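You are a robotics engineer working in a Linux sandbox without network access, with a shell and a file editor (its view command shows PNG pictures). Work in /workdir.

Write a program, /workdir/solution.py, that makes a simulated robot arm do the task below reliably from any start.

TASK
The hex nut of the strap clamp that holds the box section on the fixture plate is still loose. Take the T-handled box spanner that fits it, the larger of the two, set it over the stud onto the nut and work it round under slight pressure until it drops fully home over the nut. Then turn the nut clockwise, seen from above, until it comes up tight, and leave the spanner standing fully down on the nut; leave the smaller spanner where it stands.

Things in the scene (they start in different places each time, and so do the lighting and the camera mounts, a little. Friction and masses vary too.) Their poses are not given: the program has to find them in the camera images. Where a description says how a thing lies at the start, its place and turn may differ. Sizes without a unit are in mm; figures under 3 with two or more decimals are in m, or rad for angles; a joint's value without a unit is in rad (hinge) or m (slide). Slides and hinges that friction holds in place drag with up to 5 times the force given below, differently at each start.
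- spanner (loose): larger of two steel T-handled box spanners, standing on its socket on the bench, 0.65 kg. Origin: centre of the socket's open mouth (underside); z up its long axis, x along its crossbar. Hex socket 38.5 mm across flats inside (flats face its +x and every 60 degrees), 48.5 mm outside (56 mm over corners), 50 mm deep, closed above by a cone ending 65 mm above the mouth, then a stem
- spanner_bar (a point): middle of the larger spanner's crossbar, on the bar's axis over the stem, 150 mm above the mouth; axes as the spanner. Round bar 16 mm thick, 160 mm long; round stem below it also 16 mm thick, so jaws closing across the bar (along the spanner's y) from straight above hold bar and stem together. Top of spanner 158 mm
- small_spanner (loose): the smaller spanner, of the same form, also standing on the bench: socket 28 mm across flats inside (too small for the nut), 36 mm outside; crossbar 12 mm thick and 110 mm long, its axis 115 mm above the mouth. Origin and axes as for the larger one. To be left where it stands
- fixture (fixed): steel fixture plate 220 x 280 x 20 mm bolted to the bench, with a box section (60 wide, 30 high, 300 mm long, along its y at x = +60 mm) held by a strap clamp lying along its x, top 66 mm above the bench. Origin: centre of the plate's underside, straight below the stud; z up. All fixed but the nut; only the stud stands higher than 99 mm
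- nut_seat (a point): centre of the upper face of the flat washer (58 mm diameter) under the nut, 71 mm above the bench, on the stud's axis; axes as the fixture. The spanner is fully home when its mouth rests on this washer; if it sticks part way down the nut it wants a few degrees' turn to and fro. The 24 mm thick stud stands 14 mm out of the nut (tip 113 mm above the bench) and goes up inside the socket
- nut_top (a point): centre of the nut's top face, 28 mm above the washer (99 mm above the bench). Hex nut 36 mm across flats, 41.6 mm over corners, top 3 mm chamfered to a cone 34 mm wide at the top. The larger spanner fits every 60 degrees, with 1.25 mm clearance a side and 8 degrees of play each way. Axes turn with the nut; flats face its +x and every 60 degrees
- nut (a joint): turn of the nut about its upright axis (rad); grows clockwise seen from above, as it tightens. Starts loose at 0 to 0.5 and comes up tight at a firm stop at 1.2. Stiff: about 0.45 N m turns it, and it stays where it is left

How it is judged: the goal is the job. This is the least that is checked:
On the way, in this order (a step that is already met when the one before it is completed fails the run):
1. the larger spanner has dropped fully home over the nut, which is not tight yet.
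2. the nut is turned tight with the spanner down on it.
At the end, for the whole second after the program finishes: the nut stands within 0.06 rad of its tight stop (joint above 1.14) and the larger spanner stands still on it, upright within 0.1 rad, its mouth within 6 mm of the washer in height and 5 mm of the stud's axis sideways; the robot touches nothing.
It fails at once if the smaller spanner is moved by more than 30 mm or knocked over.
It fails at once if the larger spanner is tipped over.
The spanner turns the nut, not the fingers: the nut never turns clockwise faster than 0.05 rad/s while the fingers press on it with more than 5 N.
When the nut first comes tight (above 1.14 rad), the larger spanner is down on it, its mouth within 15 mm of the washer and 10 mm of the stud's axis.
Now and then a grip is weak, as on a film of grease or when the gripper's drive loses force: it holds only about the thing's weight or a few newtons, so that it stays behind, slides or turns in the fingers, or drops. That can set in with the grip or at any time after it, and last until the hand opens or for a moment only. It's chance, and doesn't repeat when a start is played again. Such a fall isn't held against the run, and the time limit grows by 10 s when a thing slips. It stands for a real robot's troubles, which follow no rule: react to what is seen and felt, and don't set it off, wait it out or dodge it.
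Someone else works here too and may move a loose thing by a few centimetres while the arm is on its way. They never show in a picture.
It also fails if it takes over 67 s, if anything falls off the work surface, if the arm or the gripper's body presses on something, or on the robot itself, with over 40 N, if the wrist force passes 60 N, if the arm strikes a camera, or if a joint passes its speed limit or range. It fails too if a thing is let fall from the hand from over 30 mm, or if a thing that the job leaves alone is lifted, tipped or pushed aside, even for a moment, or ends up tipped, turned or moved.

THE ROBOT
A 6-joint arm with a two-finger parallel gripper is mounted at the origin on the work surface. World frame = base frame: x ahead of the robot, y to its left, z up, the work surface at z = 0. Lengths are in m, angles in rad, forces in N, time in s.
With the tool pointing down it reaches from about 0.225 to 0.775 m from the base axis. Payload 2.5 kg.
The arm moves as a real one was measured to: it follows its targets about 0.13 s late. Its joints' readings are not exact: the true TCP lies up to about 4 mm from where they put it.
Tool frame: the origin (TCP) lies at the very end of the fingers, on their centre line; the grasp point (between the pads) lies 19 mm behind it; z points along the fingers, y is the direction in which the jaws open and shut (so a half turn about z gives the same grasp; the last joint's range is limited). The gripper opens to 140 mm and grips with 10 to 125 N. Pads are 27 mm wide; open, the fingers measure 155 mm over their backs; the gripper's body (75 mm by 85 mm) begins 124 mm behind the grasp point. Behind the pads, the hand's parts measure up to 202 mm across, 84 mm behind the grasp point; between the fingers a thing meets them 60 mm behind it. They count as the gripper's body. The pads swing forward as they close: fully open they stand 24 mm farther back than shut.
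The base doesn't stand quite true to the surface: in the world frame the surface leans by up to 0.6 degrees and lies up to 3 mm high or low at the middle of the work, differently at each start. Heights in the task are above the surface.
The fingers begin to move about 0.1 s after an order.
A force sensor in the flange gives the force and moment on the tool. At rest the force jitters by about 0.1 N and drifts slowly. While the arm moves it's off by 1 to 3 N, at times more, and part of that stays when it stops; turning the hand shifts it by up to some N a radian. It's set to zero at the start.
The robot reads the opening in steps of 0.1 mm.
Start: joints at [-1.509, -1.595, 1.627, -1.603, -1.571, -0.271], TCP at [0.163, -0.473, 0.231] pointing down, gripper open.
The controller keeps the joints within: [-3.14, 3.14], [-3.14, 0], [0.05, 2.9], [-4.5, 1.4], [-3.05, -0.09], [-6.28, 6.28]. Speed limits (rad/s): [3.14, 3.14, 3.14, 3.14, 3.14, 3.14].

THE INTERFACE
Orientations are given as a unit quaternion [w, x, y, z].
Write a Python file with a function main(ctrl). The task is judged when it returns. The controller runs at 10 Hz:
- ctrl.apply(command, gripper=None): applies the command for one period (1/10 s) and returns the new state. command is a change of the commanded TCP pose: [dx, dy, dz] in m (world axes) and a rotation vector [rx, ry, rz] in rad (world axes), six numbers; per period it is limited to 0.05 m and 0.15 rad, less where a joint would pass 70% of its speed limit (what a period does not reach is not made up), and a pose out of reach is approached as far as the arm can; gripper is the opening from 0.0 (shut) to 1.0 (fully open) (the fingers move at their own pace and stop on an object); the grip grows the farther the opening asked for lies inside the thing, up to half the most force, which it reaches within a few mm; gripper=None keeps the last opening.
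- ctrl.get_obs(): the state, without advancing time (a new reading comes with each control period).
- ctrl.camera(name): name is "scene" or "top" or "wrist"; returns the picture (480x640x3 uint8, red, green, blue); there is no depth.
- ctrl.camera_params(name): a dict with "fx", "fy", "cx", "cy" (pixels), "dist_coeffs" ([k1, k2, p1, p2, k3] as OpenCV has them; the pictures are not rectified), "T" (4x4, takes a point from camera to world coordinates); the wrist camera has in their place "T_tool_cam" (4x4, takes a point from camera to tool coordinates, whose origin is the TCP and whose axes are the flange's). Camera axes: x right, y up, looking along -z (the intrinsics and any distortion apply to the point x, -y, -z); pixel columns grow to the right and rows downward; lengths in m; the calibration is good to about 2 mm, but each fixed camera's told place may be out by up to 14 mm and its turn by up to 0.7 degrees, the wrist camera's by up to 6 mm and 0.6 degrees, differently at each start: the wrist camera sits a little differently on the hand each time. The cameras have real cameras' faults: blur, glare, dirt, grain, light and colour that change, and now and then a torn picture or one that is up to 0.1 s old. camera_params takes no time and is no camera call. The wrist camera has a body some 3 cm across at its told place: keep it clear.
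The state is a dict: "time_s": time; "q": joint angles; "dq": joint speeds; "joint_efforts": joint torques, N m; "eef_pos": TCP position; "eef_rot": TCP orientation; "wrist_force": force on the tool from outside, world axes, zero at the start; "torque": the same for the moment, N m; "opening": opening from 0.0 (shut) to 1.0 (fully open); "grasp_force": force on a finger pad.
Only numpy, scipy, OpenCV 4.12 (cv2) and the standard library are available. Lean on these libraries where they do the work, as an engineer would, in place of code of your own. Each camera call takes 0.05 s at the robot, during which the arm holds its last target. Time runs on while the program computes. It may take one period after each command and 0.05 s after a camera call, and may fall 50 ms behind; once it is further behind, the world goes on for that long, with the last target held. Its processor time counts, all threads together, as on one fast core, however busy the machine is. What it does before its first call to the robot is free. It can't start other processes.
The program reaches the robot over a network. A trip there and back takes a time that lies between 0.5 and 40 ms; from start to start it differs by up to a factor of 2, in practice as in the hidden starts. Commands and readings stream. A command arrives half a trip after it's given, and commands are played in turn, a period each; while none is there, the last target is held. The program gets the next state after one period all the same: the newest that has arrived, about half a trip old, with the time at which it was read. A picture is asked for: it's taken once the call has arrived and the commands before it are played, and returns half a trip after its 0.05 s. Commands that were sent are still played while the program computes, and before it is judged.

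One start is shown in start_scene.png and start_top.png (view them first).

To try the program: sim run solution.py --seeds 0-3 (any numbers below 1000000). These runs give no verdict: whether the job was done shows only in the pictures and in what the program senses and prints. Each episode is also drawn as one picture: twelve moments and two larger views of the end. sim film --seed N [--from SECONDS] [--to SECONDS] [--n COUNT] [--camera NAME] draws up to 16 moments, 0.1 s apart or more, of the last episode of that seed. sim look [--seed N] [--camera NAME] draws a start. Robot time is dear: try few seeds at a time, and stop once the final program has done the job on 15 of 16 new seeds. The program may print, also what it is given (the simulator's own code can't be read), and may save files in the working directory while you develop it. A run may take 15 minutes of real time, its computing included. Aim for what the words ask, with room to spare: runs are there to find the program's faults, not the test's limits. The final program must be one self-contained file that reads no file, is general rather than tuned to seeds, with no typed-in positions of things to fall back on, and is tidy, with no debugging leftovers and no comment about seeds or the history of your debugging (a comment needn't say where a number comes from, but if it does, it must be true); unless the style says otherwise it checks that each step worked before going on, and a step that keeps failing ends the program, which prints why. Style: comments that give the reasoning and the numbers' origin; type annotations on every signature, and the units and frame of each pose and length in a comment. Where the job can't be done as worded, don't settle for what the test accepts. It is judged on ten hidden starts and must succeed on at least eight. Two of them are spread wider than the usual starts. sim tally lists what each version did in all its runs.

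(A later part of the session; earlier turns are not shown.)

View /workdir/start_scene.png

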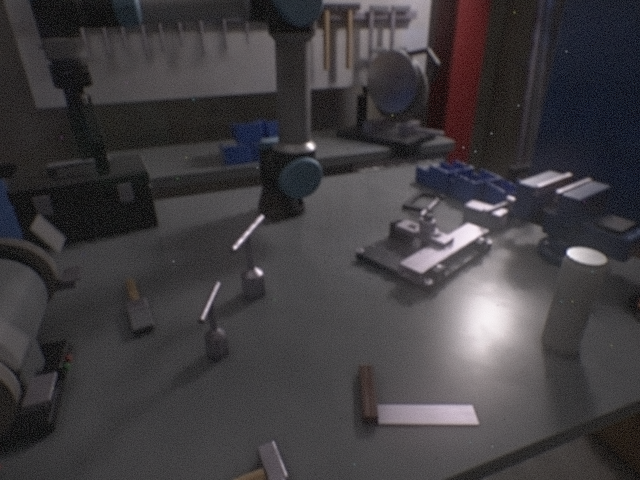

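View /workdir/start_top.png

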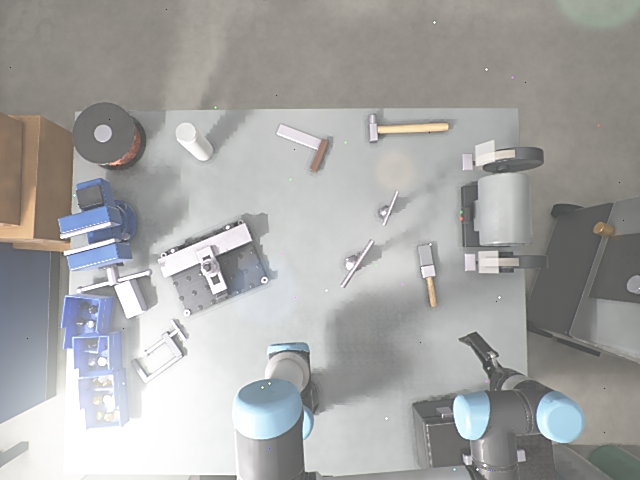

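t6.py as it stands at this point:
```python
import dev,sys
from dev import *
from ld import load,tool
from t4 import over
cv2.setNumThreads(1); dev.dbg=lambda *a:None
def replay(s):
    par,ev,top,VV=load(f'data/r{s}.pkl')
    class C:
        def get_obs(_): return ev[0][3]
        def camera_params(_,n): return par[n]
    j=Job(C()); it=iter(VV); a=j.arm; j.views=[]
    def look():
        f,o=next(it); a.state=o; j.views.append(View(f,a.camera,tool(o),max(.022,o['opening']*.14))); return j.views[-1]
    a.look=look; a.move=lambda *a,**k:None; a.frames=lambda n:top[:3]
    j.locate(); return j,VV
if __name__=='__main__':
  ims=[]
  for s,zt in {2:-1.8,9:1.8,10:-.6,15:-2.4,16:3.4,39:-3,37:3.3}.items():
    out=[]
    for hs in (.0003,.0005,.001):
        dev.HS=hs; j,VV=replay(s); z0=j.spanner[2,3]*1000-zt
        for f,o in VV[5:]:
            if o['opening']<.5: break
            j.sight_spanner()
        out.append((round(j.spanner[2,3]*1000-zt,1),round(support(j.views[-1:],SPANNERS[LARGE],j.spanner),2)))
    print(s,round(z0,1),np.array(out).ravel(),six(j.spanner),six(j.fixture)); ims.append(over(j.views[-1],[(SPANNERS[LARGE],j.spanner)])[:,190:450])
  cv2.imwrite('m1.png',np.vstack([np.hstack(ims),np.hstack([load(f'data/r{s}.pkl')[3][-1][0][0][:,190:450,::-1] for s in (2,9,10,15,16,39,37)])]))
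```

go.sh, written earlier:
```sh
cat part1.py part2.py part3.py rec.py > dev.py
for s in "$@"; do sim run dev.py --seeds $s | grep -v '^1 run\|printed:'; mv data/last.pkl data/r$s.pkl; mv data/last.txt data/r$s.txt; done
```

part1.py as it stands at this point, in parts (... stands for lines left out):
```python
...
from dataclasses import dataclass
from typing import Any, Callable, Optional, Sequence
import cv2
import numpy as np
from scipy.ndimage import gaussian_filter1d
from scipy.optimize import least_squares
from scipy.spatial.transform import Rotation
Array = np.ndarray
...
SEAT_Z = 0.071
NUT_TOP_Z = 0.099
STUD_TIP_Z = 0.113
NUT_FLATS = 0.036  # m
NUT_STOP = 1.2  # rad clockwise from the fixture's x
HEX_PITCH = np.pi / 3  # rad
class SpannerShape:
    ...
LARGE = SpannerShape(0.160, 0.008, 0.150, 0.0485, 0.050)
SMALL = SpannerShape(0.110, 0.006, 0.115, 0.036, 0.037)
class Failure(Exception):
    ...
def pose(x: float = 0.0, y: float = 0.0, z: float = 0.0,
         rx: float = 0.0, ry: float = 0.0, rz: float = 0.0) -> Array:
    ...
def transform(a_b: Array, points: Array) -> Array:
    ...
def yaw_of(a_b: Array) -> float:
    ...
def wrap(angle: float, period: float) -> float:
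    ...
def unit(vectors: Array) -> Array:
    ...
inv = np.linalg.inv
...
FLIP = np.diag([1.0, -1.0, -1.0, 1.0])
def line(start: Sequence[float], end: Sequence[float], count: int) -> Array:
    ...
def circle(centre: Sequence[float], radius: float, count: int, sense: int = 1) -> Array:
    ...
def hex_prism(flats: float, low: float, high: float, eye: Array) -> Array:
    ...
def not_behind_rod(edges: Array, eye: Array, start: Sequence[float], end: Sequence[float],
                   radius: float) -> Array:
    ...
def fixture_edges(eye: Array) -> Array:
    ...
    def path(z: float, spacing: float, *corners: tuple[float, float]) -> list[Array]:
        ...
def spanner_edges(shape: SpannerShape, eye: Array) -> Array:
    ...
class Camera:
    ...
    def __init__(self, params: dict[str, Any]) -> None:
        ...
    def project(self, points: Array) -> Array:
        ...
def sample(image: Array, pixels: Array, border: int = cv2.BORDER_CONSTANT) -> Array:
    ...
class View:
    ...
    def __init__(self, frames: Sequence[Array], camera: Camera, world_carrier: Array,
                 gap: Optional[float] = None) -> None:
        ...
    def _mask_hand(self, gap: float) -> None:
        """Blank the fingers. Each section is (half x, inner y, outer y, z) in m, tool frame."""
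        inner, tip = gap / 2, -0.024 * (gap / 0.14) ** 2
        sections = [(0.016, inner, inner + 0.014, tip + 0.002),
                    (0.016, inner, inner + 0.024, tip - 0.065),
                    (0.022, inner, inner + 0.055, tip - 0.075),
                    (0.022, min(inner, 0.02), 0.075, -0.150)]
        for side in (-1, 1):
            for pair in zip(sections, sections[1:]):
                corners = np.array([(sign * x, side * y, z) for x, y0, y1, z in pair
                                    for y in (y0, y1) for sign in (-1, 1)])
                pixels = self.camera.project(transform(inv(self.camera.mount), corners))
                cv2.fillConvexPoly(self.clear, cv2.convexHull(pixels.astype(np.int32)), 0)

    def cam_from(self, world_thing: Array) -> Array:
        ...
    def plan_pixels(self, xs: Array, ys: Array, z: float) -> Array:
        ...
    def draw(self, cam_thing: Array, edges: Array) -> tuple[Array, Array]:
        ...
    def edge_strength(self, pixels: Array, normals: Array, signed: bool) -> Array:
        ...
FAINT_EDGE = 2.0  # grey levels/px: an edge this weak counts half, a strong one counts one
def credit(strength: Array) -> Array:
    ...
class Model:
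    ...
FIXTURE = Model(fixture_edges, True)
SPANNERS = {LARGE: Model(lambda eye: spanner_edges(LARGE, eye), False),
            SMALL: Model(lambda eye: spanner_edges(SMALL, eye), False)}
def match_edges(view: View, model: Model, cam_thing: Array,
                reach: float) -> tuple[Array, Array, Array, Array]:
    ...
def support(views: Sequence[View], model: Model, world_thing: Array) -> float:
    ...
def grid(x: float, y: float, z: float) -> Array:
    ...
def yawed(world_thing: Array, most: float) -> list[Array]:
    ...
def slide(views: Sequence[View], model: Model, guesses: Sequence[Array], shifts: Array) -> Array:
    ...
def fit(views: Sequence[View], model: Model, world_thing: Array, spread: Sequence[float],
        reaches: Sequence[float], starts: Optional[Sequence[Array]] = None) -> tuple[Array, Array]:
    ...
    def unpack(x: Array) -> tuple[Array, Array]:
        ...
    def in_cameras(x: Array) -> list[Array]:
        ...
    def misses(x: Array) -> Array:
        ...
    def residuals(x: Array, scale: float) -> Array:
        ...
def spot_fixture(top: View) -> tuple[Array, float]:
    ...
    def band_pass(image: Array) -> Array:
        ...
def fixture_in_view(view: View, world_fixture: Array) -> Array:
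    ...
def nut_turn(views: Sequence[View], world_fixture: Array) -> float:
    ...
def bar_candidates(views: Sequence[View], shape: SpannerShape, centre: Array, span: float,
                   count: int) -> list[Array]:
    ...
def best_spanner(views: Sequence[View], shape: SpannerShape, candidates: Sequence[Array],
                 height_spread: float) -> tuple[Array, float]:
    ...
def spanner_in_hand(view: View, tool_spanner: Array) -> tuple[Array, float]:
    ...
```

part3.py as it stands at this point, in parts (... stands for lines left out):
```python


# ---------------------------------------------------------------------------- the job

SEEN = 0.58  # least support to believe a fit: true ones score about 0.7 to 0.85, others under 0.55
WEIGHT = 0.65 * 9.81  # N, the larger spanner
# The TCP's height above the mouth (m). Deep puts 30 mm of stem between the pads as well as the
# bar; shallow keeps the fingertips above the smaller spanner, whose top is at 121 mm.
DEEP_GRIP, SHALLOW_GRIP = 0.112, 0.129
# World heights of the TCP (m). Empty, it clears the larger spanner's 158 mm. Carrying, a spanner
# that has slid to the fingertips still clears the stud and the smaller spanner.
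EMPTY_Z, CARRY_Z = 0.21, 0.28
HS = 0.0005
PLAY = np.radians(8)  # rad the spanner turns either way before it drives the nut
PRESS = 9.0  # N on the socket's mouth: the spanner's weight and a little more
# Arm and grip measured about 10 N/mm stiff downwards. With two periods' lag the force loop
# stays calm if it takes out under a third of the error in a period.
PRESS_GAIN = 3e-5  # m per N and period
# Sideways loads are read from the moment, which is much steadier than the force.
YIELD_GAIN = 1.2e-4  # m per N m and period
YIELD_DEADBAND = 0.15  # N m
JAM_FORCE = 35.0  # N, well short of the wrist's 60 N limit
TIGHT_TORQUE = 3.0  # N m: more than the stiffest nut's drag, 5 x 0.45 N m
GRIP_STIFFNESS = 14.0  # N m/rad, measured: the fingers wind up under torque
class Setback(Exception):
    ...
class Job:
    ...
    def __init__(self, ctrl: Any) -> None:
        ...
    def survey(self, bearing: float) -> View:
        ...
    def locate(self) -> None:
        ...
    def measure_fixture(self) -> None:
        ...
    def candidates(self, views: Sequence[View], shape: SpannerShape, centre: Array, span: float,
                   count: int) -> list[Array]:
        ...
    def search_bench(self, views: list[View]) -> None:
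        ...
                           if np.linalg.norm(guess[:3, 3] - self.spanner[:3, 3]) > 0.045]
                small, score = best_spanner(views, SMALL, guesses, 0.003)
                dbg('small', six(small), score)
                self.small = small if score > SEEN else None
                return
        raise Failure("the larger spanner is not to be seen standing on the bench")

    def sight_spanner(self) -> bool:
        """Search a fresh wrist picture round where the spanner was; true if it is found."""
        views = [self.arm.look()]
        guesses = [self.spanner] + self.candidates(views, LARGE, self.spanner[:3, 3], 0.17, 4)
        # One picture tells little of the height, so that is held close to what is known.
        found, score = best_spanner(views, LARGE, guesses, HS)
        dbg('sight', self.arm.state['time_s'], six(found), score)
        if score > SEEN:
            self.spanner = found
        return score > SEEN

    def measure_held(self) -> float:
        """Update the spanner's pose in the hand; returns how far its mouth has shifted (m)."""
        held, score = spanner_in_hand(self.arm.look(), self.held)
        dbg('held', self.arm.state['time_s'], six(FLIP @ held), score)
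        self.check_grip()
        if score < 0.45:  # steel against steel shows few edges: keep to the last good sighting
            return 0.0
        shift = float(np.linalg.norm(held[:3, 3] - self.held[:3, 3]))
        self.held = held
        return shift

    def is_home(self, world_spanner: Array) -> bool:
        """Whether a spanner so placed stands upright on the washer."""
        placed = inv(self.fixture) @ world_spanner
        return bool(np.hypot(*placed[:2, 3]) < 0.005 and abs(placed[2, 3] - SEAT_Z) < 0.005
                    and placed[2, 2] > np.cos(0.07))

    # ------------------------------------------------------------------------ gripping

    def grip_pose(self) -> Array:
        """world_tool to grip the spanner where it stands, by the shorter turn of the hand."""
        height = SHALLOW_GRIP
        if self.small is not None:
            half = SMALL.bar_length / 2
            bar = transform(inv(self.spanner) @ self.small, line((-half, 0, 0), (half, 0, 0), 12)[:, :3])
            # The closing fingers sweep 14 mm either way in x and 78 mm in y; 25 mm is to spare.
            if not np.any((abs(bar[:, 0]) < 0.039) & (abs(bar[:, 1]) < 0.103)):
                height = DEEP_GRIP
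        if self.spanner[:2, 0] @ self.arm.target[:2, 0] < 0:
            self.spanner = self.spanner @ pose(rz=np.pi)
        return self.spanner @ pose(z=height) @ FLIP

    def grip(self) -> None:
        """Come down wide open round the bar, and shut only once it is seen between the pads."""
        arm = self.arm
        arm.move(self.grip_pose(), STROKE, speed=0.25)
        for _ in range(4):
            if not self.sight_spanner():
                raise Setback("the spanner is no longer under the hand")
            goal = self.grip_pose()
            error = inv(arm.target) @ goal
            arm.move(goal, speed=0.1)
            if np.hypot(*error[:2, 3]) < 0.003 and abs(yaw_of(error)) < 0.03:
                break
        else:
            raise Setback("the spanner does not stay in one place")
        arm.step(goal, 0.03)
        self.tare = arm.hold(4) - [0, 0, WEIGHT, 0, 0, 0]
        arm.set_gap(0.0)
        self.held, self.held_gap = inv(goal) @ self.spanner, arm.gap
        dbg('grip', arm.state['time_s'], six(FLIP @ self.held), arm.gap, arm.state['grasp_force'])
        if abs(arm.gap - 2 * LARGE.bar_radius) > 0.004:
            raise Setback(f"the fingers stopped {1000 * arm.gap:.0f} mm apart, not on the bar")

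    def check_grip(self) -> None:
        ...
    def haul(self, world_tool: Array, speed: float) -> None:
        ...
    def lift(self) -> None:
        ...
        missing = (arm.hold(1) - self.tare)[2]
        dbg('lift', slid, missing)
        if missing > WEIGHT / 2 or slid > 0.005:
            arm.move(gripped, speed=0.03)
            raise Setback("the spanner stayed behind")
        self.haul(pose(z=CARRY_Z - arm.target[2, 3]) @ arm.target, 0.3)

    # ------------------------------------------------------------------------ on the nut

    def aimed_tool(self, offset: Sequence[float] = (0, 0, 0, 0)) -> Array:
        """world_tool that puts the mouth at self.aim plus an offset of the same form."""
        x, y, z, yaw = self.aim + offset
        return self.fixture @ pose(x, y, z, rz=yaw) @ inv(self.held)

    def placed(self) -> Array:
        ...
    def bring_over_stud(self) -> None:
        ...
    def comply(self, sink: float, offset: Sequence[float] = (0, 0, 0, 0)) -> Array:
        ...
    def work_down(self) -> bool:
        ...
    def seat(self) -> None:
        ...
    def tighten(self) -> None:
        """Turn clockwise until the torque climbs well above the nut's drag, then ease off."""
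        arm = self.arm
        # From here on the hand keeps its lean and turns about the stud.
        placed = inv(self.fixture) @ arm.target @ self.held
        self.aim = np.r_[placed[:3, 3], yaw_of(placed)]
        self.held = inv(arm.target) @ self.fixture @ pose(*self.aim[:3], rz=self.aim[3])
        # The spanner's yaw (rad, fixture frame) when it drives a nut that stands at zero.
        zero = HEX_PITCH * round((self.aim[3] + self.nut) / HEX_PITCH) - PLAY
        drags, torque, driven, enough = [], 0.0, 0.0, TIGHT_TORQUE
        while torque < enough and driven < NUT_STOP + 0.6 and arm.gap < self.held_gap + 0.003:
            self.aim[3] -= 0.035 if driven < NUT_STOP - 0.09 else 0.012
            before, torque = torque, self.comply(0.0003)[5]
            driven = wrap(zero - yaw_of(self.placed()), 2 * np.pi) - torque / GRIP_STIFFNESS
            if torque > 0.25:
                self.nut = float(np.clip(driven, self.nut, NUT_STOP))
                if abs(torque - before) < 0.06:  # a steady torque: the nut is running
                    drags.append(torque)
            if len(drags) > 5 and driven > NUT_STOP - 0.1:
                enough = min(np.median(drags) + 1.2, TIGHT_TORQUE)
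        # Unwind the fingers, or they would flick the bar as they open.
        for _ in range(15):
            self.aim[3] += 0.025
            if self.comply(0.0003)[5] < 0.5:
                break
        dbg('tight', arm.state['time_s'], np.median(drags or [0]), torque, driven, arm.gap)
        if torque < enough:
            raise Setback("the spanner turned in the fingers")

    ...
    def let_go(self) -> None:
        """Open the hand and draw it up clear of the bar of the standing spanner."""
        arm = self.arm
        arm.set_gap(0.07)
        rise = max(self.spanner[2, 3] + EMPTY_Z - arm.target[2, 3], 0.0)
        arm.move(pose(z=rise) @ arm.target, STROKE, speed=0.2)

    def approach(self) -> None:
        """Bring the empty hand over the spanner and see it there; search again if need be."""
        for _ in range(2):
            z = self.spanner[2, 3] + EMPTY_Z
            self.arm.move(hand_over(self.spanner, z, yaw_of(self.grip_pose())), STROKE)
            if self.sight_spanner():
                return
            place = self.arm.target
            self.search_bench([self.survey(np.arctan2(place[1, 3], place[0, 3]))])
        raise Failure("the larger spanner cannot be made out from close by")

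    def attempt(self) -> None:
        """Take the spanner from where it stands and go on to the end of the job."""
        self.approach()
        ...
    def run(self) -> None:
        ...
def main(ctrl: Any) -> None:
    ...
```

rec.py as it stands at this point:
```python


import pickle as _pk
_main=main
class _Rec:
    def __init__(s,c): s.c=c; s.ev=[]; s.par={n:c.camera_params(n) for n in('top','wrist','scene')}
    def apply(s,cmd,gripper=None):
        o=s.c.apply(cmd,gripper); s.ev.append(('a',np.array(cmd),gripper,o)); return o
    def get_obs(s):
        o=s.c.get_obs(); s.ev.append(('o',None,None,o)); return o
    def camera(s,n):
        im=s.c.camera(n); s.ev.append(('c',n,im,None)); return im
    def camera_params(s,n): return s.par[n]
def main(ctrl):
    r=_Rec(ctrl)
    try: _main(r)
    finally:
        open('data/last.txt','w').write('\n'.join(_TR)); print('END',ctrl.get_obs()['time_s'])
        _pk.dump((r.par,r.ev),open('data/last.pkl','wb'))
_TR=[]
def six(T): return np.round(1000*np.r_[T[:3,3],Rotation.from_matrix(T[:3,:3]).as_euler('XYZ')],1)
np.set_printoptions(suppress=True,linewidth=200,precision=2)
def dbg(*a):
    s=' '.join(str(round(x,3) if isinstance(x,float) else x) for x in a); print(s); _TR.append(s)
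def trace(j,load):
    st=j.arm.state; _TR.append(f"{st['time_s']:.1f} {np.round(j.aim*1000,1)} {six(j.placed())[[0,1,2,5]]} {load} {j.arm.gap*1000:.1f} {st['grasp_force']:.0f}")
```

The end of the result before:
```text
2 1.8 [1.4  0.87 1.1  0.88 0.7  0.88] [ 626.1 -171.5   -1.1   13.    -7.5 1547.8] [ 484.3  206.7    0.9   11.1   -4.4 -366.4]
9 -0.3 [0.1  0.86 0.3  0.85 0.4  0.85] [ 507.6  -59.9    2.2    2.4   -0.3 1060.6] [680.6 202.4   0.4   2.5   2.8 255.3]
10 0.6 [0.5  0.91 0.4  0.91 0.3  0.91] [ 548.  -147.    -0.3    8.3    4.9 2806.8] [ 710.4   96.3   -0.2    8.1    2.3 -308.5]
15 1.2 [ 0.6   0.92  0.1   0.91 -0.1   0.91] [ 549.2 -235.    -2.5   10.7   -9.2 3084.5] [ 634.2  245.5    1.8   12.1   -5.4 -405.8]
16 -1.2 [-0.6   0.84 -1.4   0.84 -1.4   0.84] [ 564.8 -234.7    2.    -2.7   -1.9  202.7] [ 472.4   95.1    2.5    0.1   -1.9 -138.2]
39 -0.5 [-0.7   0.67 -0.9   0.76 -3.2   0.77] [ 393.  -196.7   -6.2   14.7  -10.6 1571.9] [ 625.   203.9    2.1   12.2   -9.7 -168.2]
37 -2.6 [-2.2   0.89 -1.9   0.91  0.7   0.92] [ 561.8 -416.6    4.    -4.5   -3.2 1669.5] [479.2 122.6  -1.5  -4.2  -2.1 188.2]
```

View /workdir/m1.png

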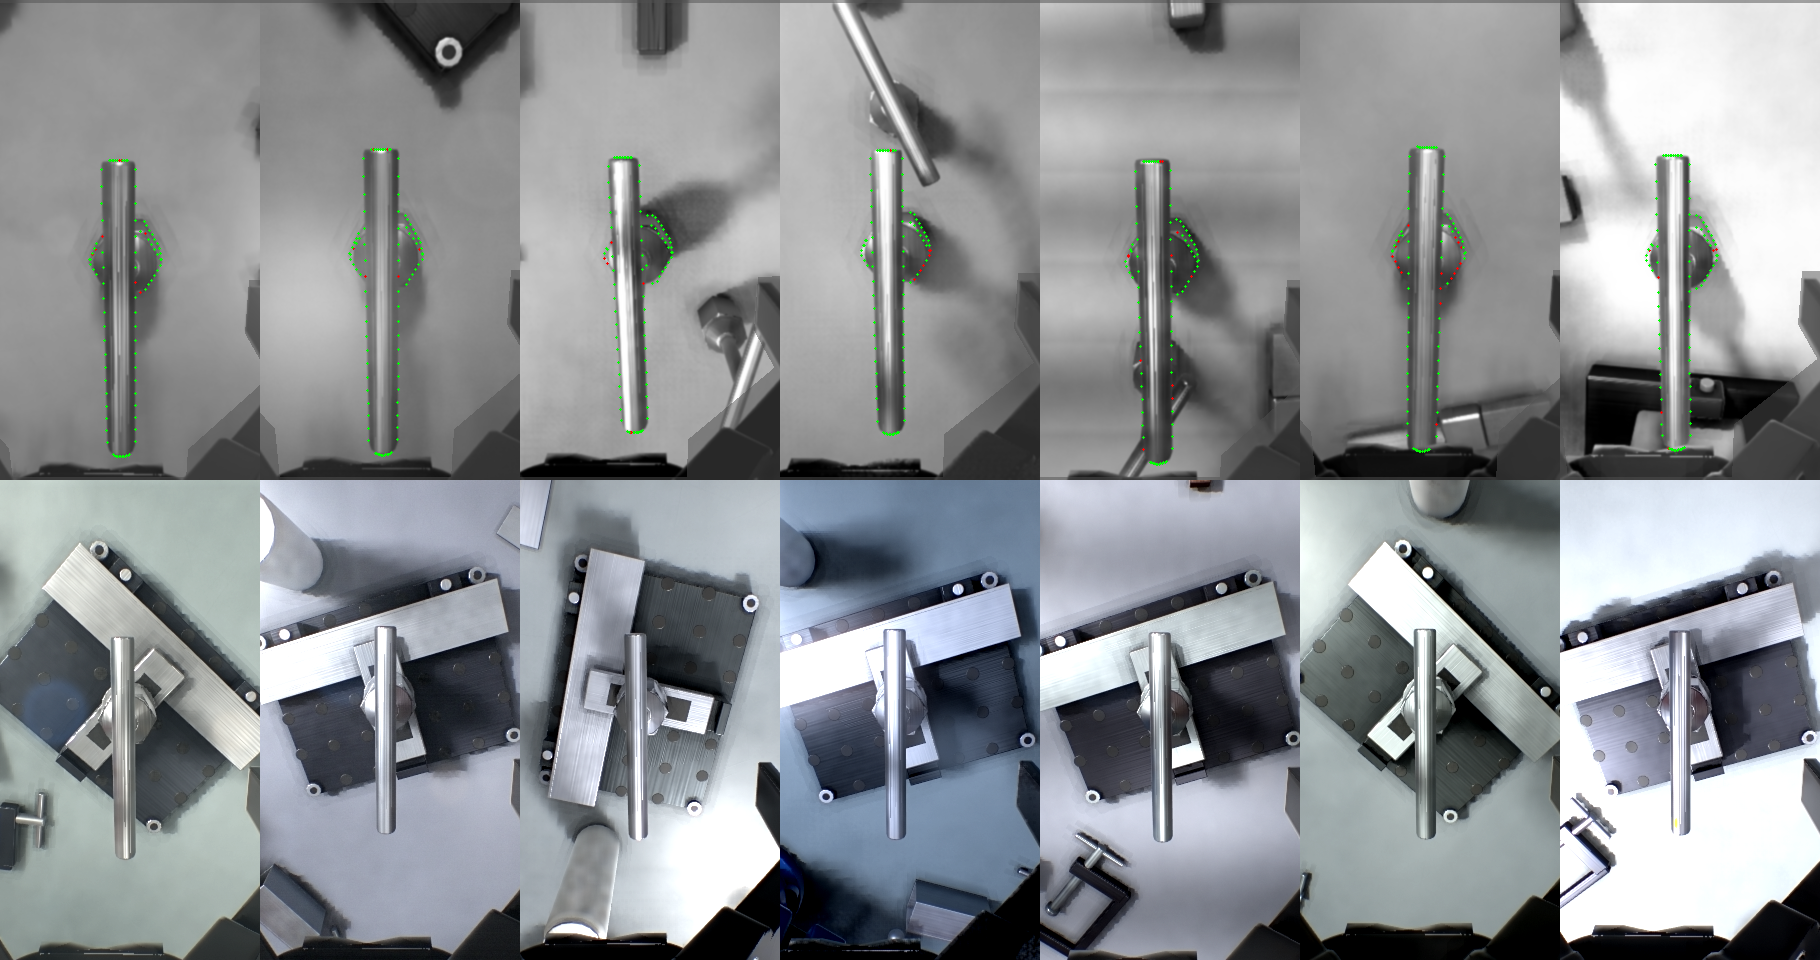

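```bash
cd /workdir; python3 - <<'E'
s=open('part1.py').read()
s=s.replace("(0.022, min(inner, 0.02), 0.075, -0.150)]","(0.022, min(inner, 0.02), 0.075, -0.172),\n                    (0.038, 0.0, 0.045, -0.173)]").replace("Blank the fingers. Each section","Blank the hand. Each section")
open('part1.py','w').write(s)
s=open('part3.py').read()
s=s.replace("0.112, 0.129","0.115, 0.129").replace("puts 30 mm of stem","puts 27 mm of stem")
open('part3.py','w').write(s)
E
cat part1.py part2.py part3.py rec.py > dev.py; OMP_NUM_THREADS=1 python3 t6.py
```

View /workdir/m1.png

```text
2 1.8 [1.5  0.88 1.1  0.88 0.7  0.88] [ 626.1 -171.5   -1.1   13.1   -7.5 1547.8] [ 484.3  206.7    0.9   11.1   -4.4 -366.4]
9 1.3 [1.1  0.84 0.8  0.85 0.1  0.85] [ 507.6  -59.9    1.9    2.8   -0.2 1060.9] [680.6 202.4   0.4   2.5   2.8 255.3]
10 0.6 [0.5  0.91 0.4  0.91 0.3  0.91] [ 548.  -147.    -0.3    8.3    4.9 2806.8] [ 710.4   96.3   -0.2    8.1    2.3 -308.5]
15 1.2 [ 0.6   0.92  0.1   0.91 -0.1   0.91] [ 549.2 -235.    -2.5   10.7   -9.2 3084.5] [ 634.2  245.5    1.8   12.1   -5.4 -405.8]
16 -1.2 [-0.6   0.84 -1.4   0.84 -1.4   0.84] [ 564.8 -234.7    2.    -2.7   -1.9  202.7] [ 472.4   95.1    2.5    0.1   -1.9 -138.2]
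39 -0.5 [-0.4   0.83 -0.5   0.82 -0.8   0.81] [ 393.4 -197.9   -3.8   13.3  -13.1 1571.9] [ 625.   203.9    2.1   12.2   -9.7 -168.2]
37 -2.6 [-2.2   0.95 -1.6   0.95 -0.7   0.94] [ 561.8 -416.8    2.6   -5.4   -3.7 1668.8] [479.2 122.6  -1.5  -4.2  -2.1 188.2]
```

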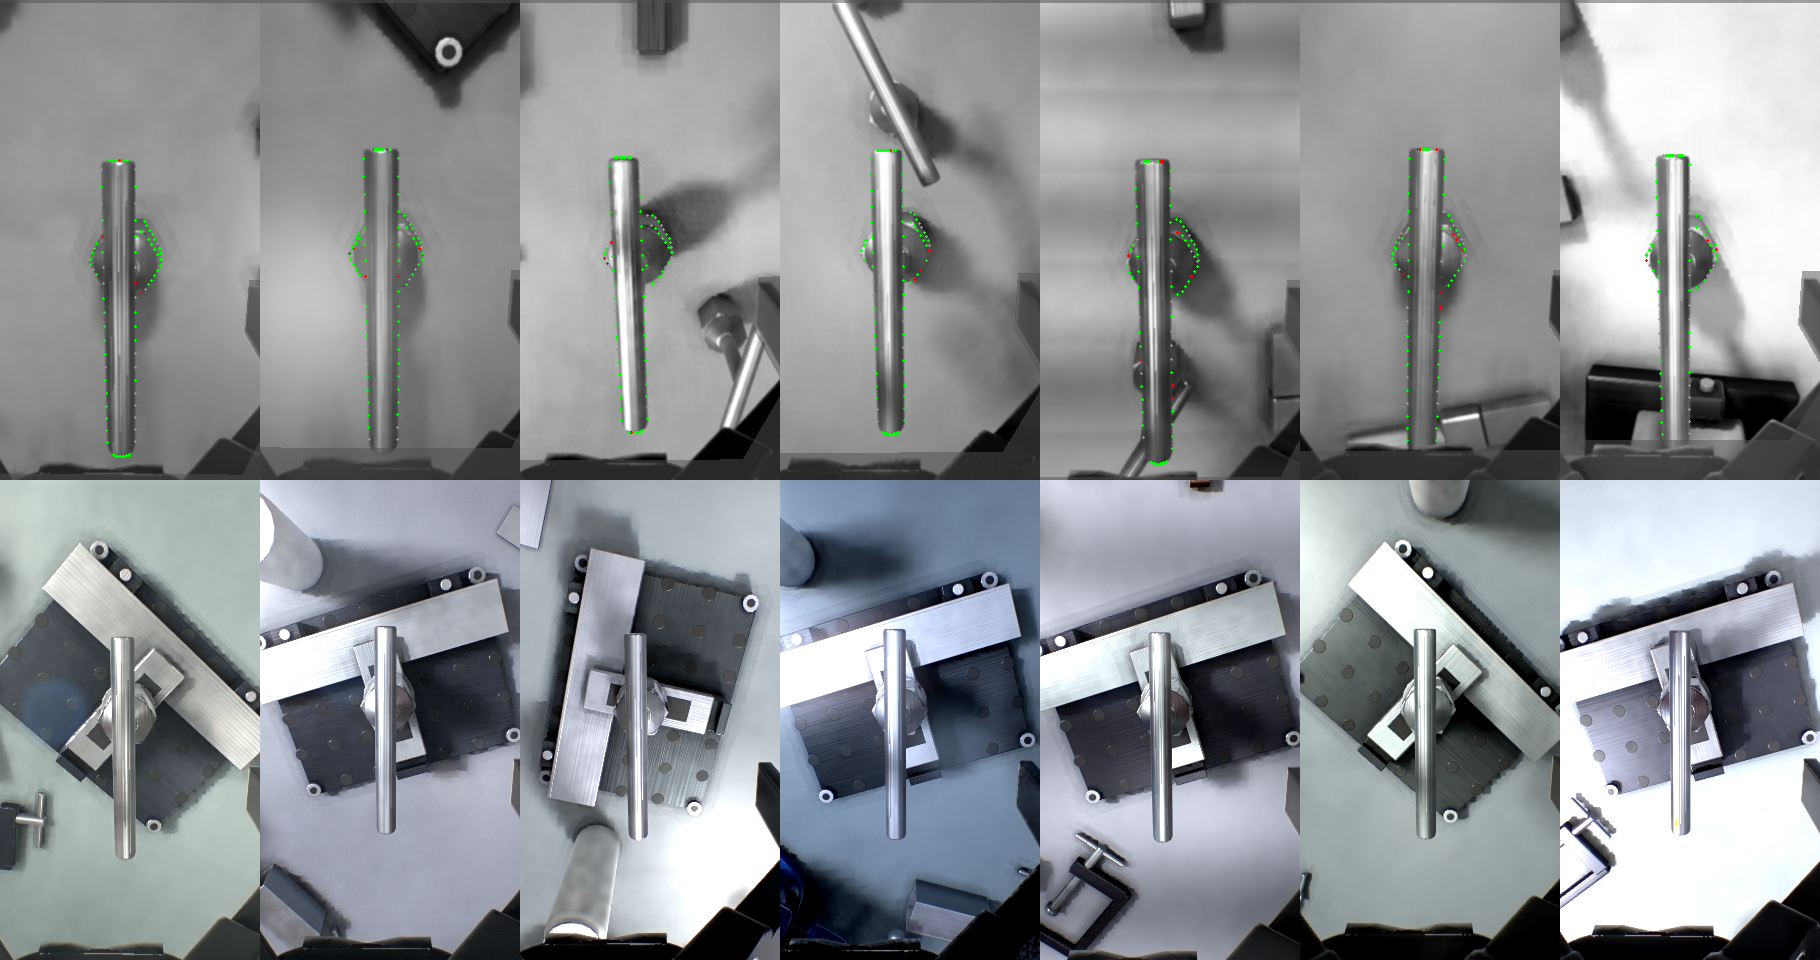

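```bash
cd /workdir; sed -i '/^HS = /d; s/guesses, HS)/guesses, 0.001)/; s/0.115, 0.129/0.117, 0.129/; s/puts 27 mm/puts 25 mm/' part3.py; bash go.sh 100 101 102 103 104 105 | grep -v 'fixview\|drawn'
```

```text
seed 100: ran (34.92 s, 2.38 s of it while the program computed)
  peaks (forces smoothed over 0.04 s; joint_speed as a share of its limit): {'wrist_N': 7.77, 'joint_speed': 0.42}
    fixture [ 542.4  233.6    0.5    3.2    3.4 -413.6] [ 0.7 -5.9 -0.6  2.2 -3.4  3.3] 0.941 0.285
    large [591.8 -77.1   2.6   2.4   3.8 460.9] 0.777
    small [ 631.8 -315.9    0.1    1.7    5.7 2786.7] 0.753
    sight 12.325 [590.9 -75.4   1.9   3.    3.4 458.7] 0.841
    sight 13.725 [590.7 -76.1   0.5   2.2   3.6 458.7] 0.863
    grip 14.925 [  -0.    0. -117.    0.    0.   -0.] 0.014 62.033
    held 15.65 [  -0.6   -0.1 -117.5    0.1    3.1   -1.1] 0.758
    lift 0.001 -0.463
    held 18.95 [  -0.    -0.1 -117.5   -0.6   -0.7   -1.2] 0.78
    held 26.85 [  -0.    -0.  -117.3   -0.7   -1.    -0.9] 0.798
    seat True [ -0.1  -0.2  71.    0.3  -0.5 783.6]
    tight 31.525 0.646 1.943 1.181 0.014
    sight 33.342 [ 542.2  233.6   71.6    3.5    3.7 -700.9] 0.863
    final [  -0.4    0.1   71.1    0.1    0.4 -287.2] 0.005
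    The nut is tight and the spanner stands home on it.
    END 33.55
seed 101: ran (35.85 s, 2.56 s of it while the program computed)
  peaks (forces smoothed over 0.04 s; joint_speed as a share of its limit): {'wrist_N': 8.56, 'joint_speed': 0.57}
    fixture [535.4 129.4   0.5   0.3 -12.8  90.7] [-0.1 -4.  -0.1  6.7 -3.3  4. ] 0.973 0.006
    large [ 635.2 -176.1    3.6   -1.4  -13.5 2407.6] 0.784
    small [ 438.7 -132.7    0.3    1.5  -12.6  152.2] 0.788
    sight 12.575 [ 634.6 -177.8    3.4   -0.4  -11.7 2407.9] 0.887
    sight 13.9 [ 634.9 -178.     3.     1.   -12.3 2408.1] 0.885
    grip 14.992 [  -0.    0. -117.    0.    0.   -0.] 0.014 62.191
    held 15.683 [   0.1   -0.1 -117.3    0.3   -0.9    1.5] 0.78
    lift 0.0 -1.265
    held 19.042 [  -0.    -0.1 -117.4    0.4   -0.4    2.6] 0.802
    held 26.783 [  -0.    -0.  -117.6    0.7   -1.1    3.5] 0.861
    seat True [   0.4   -0.4   71.     0.     0.4 2110.8]
    tight 32.558 0.598 1.969 1.193 0.014
    sight 34.35 [534.2 129.2  71.9  -0.6 -12.8 842.4] 0.89
    final [ -0.4  -0.2  71.4  -1.    0.2 751.7] -0.003
    The nut is tight and the spanner stands home on it.
    END 34.5417
seed 102: ran (34.29 s, 2.45 s of it while the program computed)
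  peaks (forces smoothed over 0.04 s; joint_speed as a share of its limit): {'wrist_N': 10.81, 'joint_speed': 0.42}; upsets: ['spanner was moved 26 mm at 11.0 s']
    fixture [ 428.9   51.6   -1.7    8.1   -1.5 -169.3] [ 0.4  1.2 -2.8  3.3 -3.  -4.1] 0.97 0.267
    large [ 536.  -229.8   -3.    10.4    0.1  877.9] 0.758
    small [ 439.1 -178.2   -1.2    9.4   -2.9 2515.3] 0.688
    sight 11.883 [ 511.2 -223.5   -2.9    8.3   -3.   876.7] 0.892
    sight 13.167 [ 510.9 -223.6   -3.6    8.    -2.   876.8] 0.894
    grip 14.292 [   0.    0. -129.    0.    0.   -0.] 0.013 62.509
    held 14.983 [   0.2    0.1 -129.5   -0.     0.2    2.8] 0.727
    lift 0.001 -1.578
    held 18.258 [   0.3    0.2 -129.7   -0.5   -1.9    5.8] 0.753
    held 26.117 [   0.1    0.2 -130.1   -0.5   -0.6    7.7] 0.772
    seat True [ -0.5  -0.4  69.9  -0.9   0.6 802.8]
    tight 31.083 1.059 2.295 1.184 0.013
    sight 32.775 [ 428.2   51.2   69.5    7.9   -2.  2680.8] 0.841
    final [  -0.6    0.1   71.2   -0.1   -0.5 2850.1] 0.001
    The nut is tight and the spanner stands home on it.
    END 32.9833
seed 103: ran (34.28 s, 2.49 s of it while the program computed)
  peaks (forces smoothed over 0.04 s; joint_speed as a share of its limit): {'wrist_N': 9.95, 'joint_speed': 0.49}; upsets: ['spanner was moved 18 mm at 11.0 s']
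    fixture [431.4 -21.5  -0.4   5.2  -8.8 326.9] [-2.5 -3.8 -1.8  6.3 -2.8  0.4] 0.971 0.477
    large [ 397.3 -252.3   -1.3    2.6  -11.1 1441.3] 0.804
    small [ 667.4 -257.9    0.8    8.2   -9.1  135.3] 0.775
    sight 11.967 [ 396.4 -272.4   -2.9    7.4   -9.6 1439.9] 0.876
    sight 13.375 [ 396.6 -272.5   -0.8    4.5  -11.5 1443.4] 0.948
    grip 14.458 [   0.    0. -117.   -0.    0.   -0.] 0.014 61.693
    held 15.167 [   0.1   -0.1 -117.5    0.7   -2.5    1. ] 0.9
    lift 0.0 -0.319
    held 18.342 [   0.4   -0.1 -116.7    1.1   -1.2    1.2] 0.854
    held 26.108 [   0.    -0.1 -117.2    1.3    0.3    1.5] 0.802
    seat True [   0.4   -0.5   71.1   -2.2   -0.6 1638.9]
    tight 30.975 1.005 2.243 1.237 0.014
    sight 32.775 [ 430.6  -21.6   71.     4.6   -8.4 1086.2] 0.835
    final [ -0.1   0.3  71.5  -0.5   0.5 759.3] 0.005
    The nut is tight and the spanner stands home on it.
    END 32.975
seed 104: ran (35.88 s, 2.53 s of it while the program computed)
  peaks (forces smoothed over 0.04 s; joint_speed as a share of its limit): {'wrist_N': 7.63, 'joint_speed': 0.42}
    fixture [ 479.7  273.5    1.5    9.5    3.3 -332. ] [ 1.5 -5.1  1.4  2.2 -4.3  1.5] 0.966 0.425
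    large [ 457.1 -234.    -1.1    9.     1.7 1335.2] 0.756
    small [ 606.3 -251.3    0.5    9.8    1.1 3049.9] 0.766
    sight 13.317 [ 456.8 -235.2   -0.3    9.6    0.6 1335.2] 0.907
    sight 14.625 [ 456.8 -235.9   -0.7    9.6   -1.3 1334.3] 0.899
    grip 15.717 [  -0.    0. -129.    0.    0.    0.] 0.013 62.524
    held 16.425 [   0.1    0.1 -129.3   -0.1    0.6    0.9] 0.755
    lift 0.0 -0.015
    held 20.5 [   0.     0.2 -129.3   -0.5    1.     2.4] 0.665
    held 28.175 [  -0.     0.2 -129.4   -0.2    1.3    2.7] 0.664
    seat True [   0.    -0.4   71.3   -0.1   -0.1 1691.2]
    tight 32.65 0.546 1.891 1.186 0.013
    sight 34.358 [479.2 272.8  73.    7.5   3.2 427.5] 0.864
    final [ -0.8  -0.3  71.5  -1.9  -0.7 759.5] 0.005
    The nut is tight and the spanner stands home on it.
    END 34.5667
seed 105: ran (37.32 s, 2.57 s of it while the program computed)
  peaks (forces smoothed over 0.04 s; joint_speed as a share of its limit): {'wrist_N': 7.02, 'joint_speed': 0.42}; upsets: ['spanner was moved 29 mm at 13.2 s']
    fixture [535.9 235.4   1.9   5.6   2.1  19.8] [-5.4 -1.5  3.   3.  -0.4  2. ] 0.934 0.128
    large [ 556.1 -230.8    2.7    5.     2.2 2792.4] 0.749
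    small [ 404.9 -191.8    3.8    8.     3.4   46.9] 0.803
    sight 12.767 [ 556.3 -231.8    2.1    5.6    2.  -370.8] 0.841
    sight 14.058 [ 577.8 -213.     1.8    5.5    2.2 2768.4] 0.808
    sight 15.167 [ 578.  -212.9    1.6    5.6    3.  2771.7] 0.909
    grip 16.275 [   0.   -0. -117.    0.    0.    0.] 0.014 61.865
    held 16.975 [   0.1   -0.1 -117.1    0.8   -0.9    2. ] 0.886
    lift 0.0 0.928
    held 20.742 [   0.4   -0.3 -117.1    0.8   -2.8    2.8] 0.847
    held 28.625 [   0.4   -0.3 -116.9    0.8   -3.5    3.4] 0.909
    seat True [  -0.2   -0.1   70.9    0.    -1.2 -106.1]
    tight 34.0 1.125 2.443 1.175 0.014
    sight 35.8 [  535.9   236.     72.2     4.5     0.2 -1314.3] 0.85
    final [   -0.2     1.     70.4    -1.2    -1.9 -1334. ] 0.006
    The nut is tight and the spanner stands home on it.
    END 36.0083
```

```bash
cd /workdir; cat > t7.py <<'E'
from t6 import *
import pickle
d=pickle.load(open('data/q9.pkl','rb')); ims=[]
for n,box in(('top',(420,120,580,300)),('scene',(0,190,240,460))):
    v=View(d[n],Camera(d[n+'_p']),np.eye(4)); k=900/(box[3]-box[1])
    im=cv2.resize(d[n][0][box[1]:box[3],box[0]:box[2],::-1],None,fx=k,fy=k,interpolation=cv2.INTER_CUBIC)
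    for y,z,col in((-.45,.25,(0,0,255)),(-.5,.25,(0,255,0)),(-.5,.15,(255,0,0)),(-.5,.3,(0,255,255))):
        P=np.array([[x,y,z] for x in np.arange(.35,.81,.05)]); u=(v.camera.project(transform(v.cam_from(np.eye(4)),P))-box[:2])*k
        for p in u: cv2.circle(im,tuple(np.int32(p).tolist()),4,col,-1)
    ims.append(im)
cv2.imwrite('m1.png',np.hstack(ims))
E
python3 t7.py
```

View /workdir/m1.png

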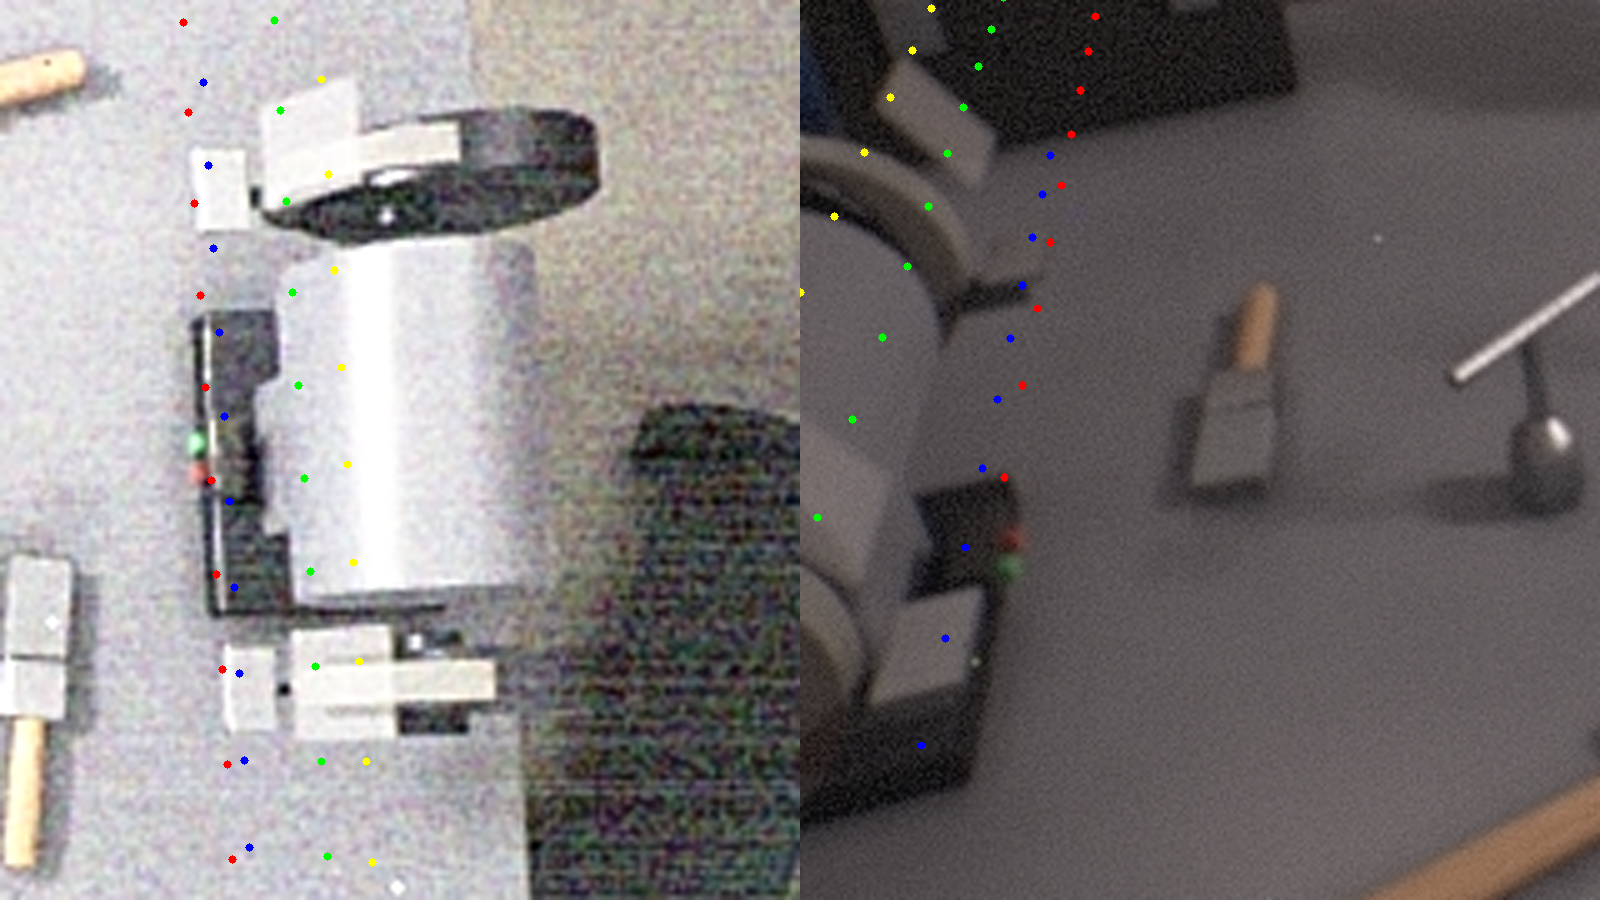

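```bash
cd /workdir; python3 - <<'E'
s=open('part3.py').read()
def cut(a,b,new):
    global s
    i=s.index(a); j=s.index(b,i); s=s[:i]+new+s[j:]
s=s.replace("PLAY = np","""# Between the pads on the way down (m): 42 mm to spare each side, should the spanner be moved
# just then, yet a hand 40 mm slimmer than fully open.
APPROACH_GAP = 0.10
PLAY = np""",1)
cut("    def sight_spanner(","    def measure_held(",'''    def sight_spanner(self, rises: Sequence[float] = (0.0,)) -> bool:
        """Search a fresh wrist picture round where the spanner was; true if it is found.

        rises (m, world z) are the heights to try, counted from where it was.
        """
        views, guesses = [self.arm.look()], []
        for rise in rises:
            guesses.append(pose(z=rise) @ self.spanner)
            guesses += self.candidates(views, LARGE, guesses[-1][:3, 3], 0.17, 4)
        # One picture tells little of the height, so that is held close to what is known.
        found, score = best_spanner(views, LARGE, guesses, 0.001)
        dbg('sight', self.arm.state['time_s'], six(found), score)
        if score > SEEN:
            self.spanner = found
        return score > SEEN

''')
cut("    def grip_pose(","        if self.spanner[:2, 0] @",'''    def small_bar(self) -> Array:
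        """Points along the smaller spanner's bar, as x and y (m) in the larger one's frame."""
        half = SMALL.bar_length / 2
        points = np.linspace((-half, 0, 0), (half, 0, 0), 23)
        return transform(inv(self.spanner) @ self.small, points)[:, :2]

    def grip_pose(self) -> Array:
        """world_tool to grip the spanner where it stands, by the shorter turn of the hand."""
        # The closing fingers sweep 14 mm either way in x and 58 mm in y; 30 mm is to spare.
        crowded = self.small is None or (abs(self.small_bar()) < (0.044, 0.088)).all(1).any()
        height = SHALLOW_GRIP if crowded else DEEP_GRIP
''')
s=s.replace("Come down wide open round","Come down open round").replace("self.grip_pose(), STROKE, speed","self.grip_pose(), APPROACH_GAP, speed").replace("self.grip_pose())), STROKE)","self.grip_pose())), APPROACH_GAP)").replace("arm.target, STROKE, speed=0.2)","arm.target, APPROACH_GAP, speed=0.2)")
cut("    def lift(","    # ------------------------------------------------------------------------ on the nut",'''    def put_back(self) -> None:
        """Stand the held spanner where it was taken from, by touch, as it may have slid."""
        arm = self.arm
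        self.measure_held()
        self.haul(self.spanner @ pose(z=0.003) @ inv(self.held), 0.1)
        for _ in range(15):
            if (arm.wrench - self.tare)[2] > WEIGHT / 2:
                break
            arm.step(pose(z=-0.0006) @ arm.target)

    def lift(self) -> None:
        """Raise the spanner 8 mm, see and feel that it came, and go on up while the grip lasts."""
        arm = self.arm
        self.haul(pose(z=0.008) @ arm.target, 0.05)
        slid = self.measure_held()
        missing = (arm.hold(1) - self.tare)[2]  # N of its weight that the hand does not bear
        dbg('lift', slid, missing)
        if missing > WEIGHT / 2 or slid > 0.005 or arm.state["grasp_force"] < WEAK_GRIP:
            self.put_back()
            raise Setback("the grip was too weak to lift the spanner")
        if self.small is not None:
            # The socket, 28 mm in radius, must not come up under the smaller spanner's bar.
            nearest = min(self.small_bar(), key=np.linalg.norm)
            away = -unit(nearest) * max(0.042 - np.linalg.norm(nearest), 0.0)
            self.haul(pose(*(self.spanner[:2, :2] @ away)) @ arm.target, 0.1)
        # From this low it can be put back gently, however far it has slid.
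        low = pose(z=0.035) @ arm.target
        for waypoint in arm.path(pose(z=CARRY_Z - arm.target[2, 3]) @ arm.target, 0.3, 0.7):
            arm.step(waypoint)
            self.check_grip()
            if arm.state["grasp_force"] < WEAK_GRIP:
                self.haul(low, 0.3)
                self.put_back()
                raise Setback("the grip went weak on the way up")

''')
s=s.replace("PRESS = 9.0","WEAK_GRIP = 25.0  # N on a pad; a sound grip reads about 61 N\nPRESS = 9.0")
s=s.replace('''            if self.sight_spanner():
                return
            place = self.arm.target
''','''            if self.sight_spanner():
                return
            # Dropped over the fixture, it may stand on bench, plate, box section or nut.
            placed = inv(self.fixture) @ self.spanner
            rises = np.array([0.0, 0.02, 0.05, NUT_TOP_Z - 0.002]) - placed[2, 3]
            if np.hypot(*placed[:2, 3]) < 0.2 and self.sight_spanner(rises):
                return
            place = self.arm.target
''')
s=s.replace("            z = self.spanner[2, 3] + EMPTY_Z\n","            z = max(self.spanner[2, 3] + EMPTY_Z, min(self.arm.target[2, 3], CARRY_Z))\n")
s=s.replace("            before, torque = torque, self.comply(0.0003)[5]\n","            load = self.comply(0.0003)\n            if np.linalg.norm(load[:3]) > JAM_FORCE:\n                break\n            before, torque = torque, load[5]\n")
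s=s.replace('"the spanner turned in the fingers"','"the spanner twisted in the fingers or jammed before the nut was tight"')
open('part3.py','w').write(s)
r=open('rec.py').read()
r=r.replace("        o=s.c.apply(cmd,gripper);","        gripper=_inject(s,gripper)\n        o=s.c.apply(cmd,gripper);")
r+='''
_S={'g':1.,'weak':None,'n':0,'done':set()}
def _inject(s,g):
    if g is not None: _S['g']=g
    if _S['g']>.15: _S['weak']=None
    if _S['weak'] is not None and _S['n']>0:
        _S['n']-=1; return _S['weak']/.14
    return _S['g']
def _hook(name,fn):
    old=getattr(Job,name)
    def new(j,*a):
        if name not in _S['done']: _S['done'].add(name); fn(j)
        return old(j,*a)
    setattr(Job,name,new)
def _weak(g,n=999): return lambda j:_S.update(weak=g,n=n)
'''
open('rec.py','w').write(r)
E
cat > inj.sh <<'E'
cat part1.py part2.py part3.py rec.py > devi.py; echo "$3" >> devi.py
sim run devi.py --seeds $1 | grep -v '^1 run\|printed:\|fixview'; mv data/last.pkl data/r$2.pkl; mv data/last.txt data/r$2.txt
E
bash inj.sh 105 A "
def _a(j): j.nut+=.45; j.fixture=j.fixture@pose(.002,-.002)
_hook('approach',_a); _hook('tighten',_weak(.02))"
bash inj.sh 102 B "
_hook('lift',_weak(.017)); _hook('seat',_weak(.017,2))"
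```

```text
seed 105: ran (46.68 s, 3.03 s of it while the program computed)
  peaks (forces smoothed over 0.04 s; joint_speed as a share of its limit): {'wrist_N': 8.58, 'joint_speed': 0.42}; upsets: ['spanner was moved 29 mm at 13.2 s']
    fixture [535.9 235.4   1.9   5.6   2.1  19.8] [-5.4 -1.5  3.   3.  -0.4  2. ] 0.934 0.128
    large [ 556.1 -230.8    2.7    5.     2.2 2792.4] 0.749
    small [ 404.9 -191.8    3.8    8.     3.4   46.9] 0.803
    sight 12.758 [ 556.4 -231.8    2.1    5.7    1.9 2771. ] 0.83
    sight 14.067 [ 577.7 -213.1    1.9    8.4    0.6 2755.9] 0.769
    sight 15.158 [ 578.  -213.     1.7    5.3    2.8 2771.4] 0.933
    grip 16.267 [   0.   -0. -117.    0.    0.   -0.] 0.014 61.872
    held 16.967 [   0.1   -0.1 -117.2    0.8   -1.5    2. ] 0.882
    lift 0.0 0.73
    held 20.942 [   0.1   -0.2 -117.4    0.8   -1.3    2.7] 0.789
    held 33.925 [   0.2   -0.3 -117.3    1.1   -2.1    3.7] 0.884
    seat True [  -2.3    2.    70.6    0.1   -1.5 -250. ]
    tight 34.3 0.0 -0.04 0.138 0.02
    At 34.3 s the spanner twisted in the fingers or jammed before the nut was tight.
    sight 36.1 [ 535.9  235.1   73.2    4.4    1.6 2901.7] 0.881
    sight 37.4 [ 535.8  234.9   72.7    3.7    2.  -236.9] 0.938
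    grip 38.5 [   0.    0. -117.   -0.    0.    0.] 0.014 61.752
    tight 43.3 1.119 2.437 1.174 0.014
    sight 45.1 [ 535.9  235.8   72.8    5.4    0.5 1830.7] 0.883
    final [  -2.2    2.8   71.    -0.2   -1.6 1811. ] 0.009
    The nut is tight and the spanner stands home on it.
    END 45.3
seed 105 drawn, picture: /workdir/pics/film_21_105.png
seed 102: ran (37.76 s, 3.14 s of it while the program computed)
  peaks (forces smoothed over 0.04 s; joint_speed as a share of its limit): {'wrist_N': 8.6, 'joint_speed': 0.42}; upsets: ['spanner was moved 26 mm at 10.8 s']
    fixture [ 428.9   51.6   -1.7    8.2   -1.6 -169.1] [ 0.4  1.2 -2.8  3.4 -3.1 -4.3] 0.97 0.267
    large [ 536.  -229.8   -3.2   10.2    0.2  878.3] 0.754
    small [ 439.1 -178.    -1.6    9.7   -3.4 2515. ] 0.686
    sight 11.642 [ 511.2 -223.4   -2.8    8.1   -3.3  877.5] 0.896
    sight 12.942 [ 510.7 -223.8   -3.7    7.9   -1.3  876.8] 0.886
    grip 14.033 [   0.    0. -129.   -0.    0.   -0.] 0.013 62.501
    held 14.725 [   0.1   -0.  -129.3    0.4    1.     2. ] 0.683
    lift 0.0 4.946
    held 15.292 [   0.5    0.3 -135.8   -0.6   -1.6    3.2] 0.82
    At 15.6 s the grip was too weak to lift the spanner.
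    sight 17.158 [ 510.4 -222.9   -3.     6.9   -2.2  880.1] 0.839
    sight 18.442 [ 510.3 -223.3   -3.8    7.    -1.3  879.7] 0.862
    grip 19.558 [  -0.    0. -129.    0.    0.    0.] 0.013 62.487
    held 20.258 [   0.     0.1 -129.5   -0.    -0.9    2.9] 0.707
    lift 0.001 -2.555
    held 23.825 [   0.2    0.1 -129.7   -0.4   -2.8    5.9] 0.778
    At 25.3 s the spanner has slipped out of the fingers.
    sight 26.9 [428.4  50.9  70.1   6.4  -2.5 669.1] 0.85
    sight 28.192 [428.3  50.4  69.5   6.1  -2.8 669.8] 0.862
    grip 29.267 [   0.   -0. -117.   -0.    0.   -0.] 0.014 61.667
    tight 34.367 1.063 2.405 1.187 0.014
    sight 36.158 [ 428.3   51.    69.5    7.1   -2.1 2679.7] 0.852
    final [  -0.5   -0.1   71.2   -1.    -0.8 2848.9] -0.0
    The nut is tight and the spanner stands home on it.
    END 36.3833
seed 102 drawn, picture: /workdir/pics/film_22_102.png
```

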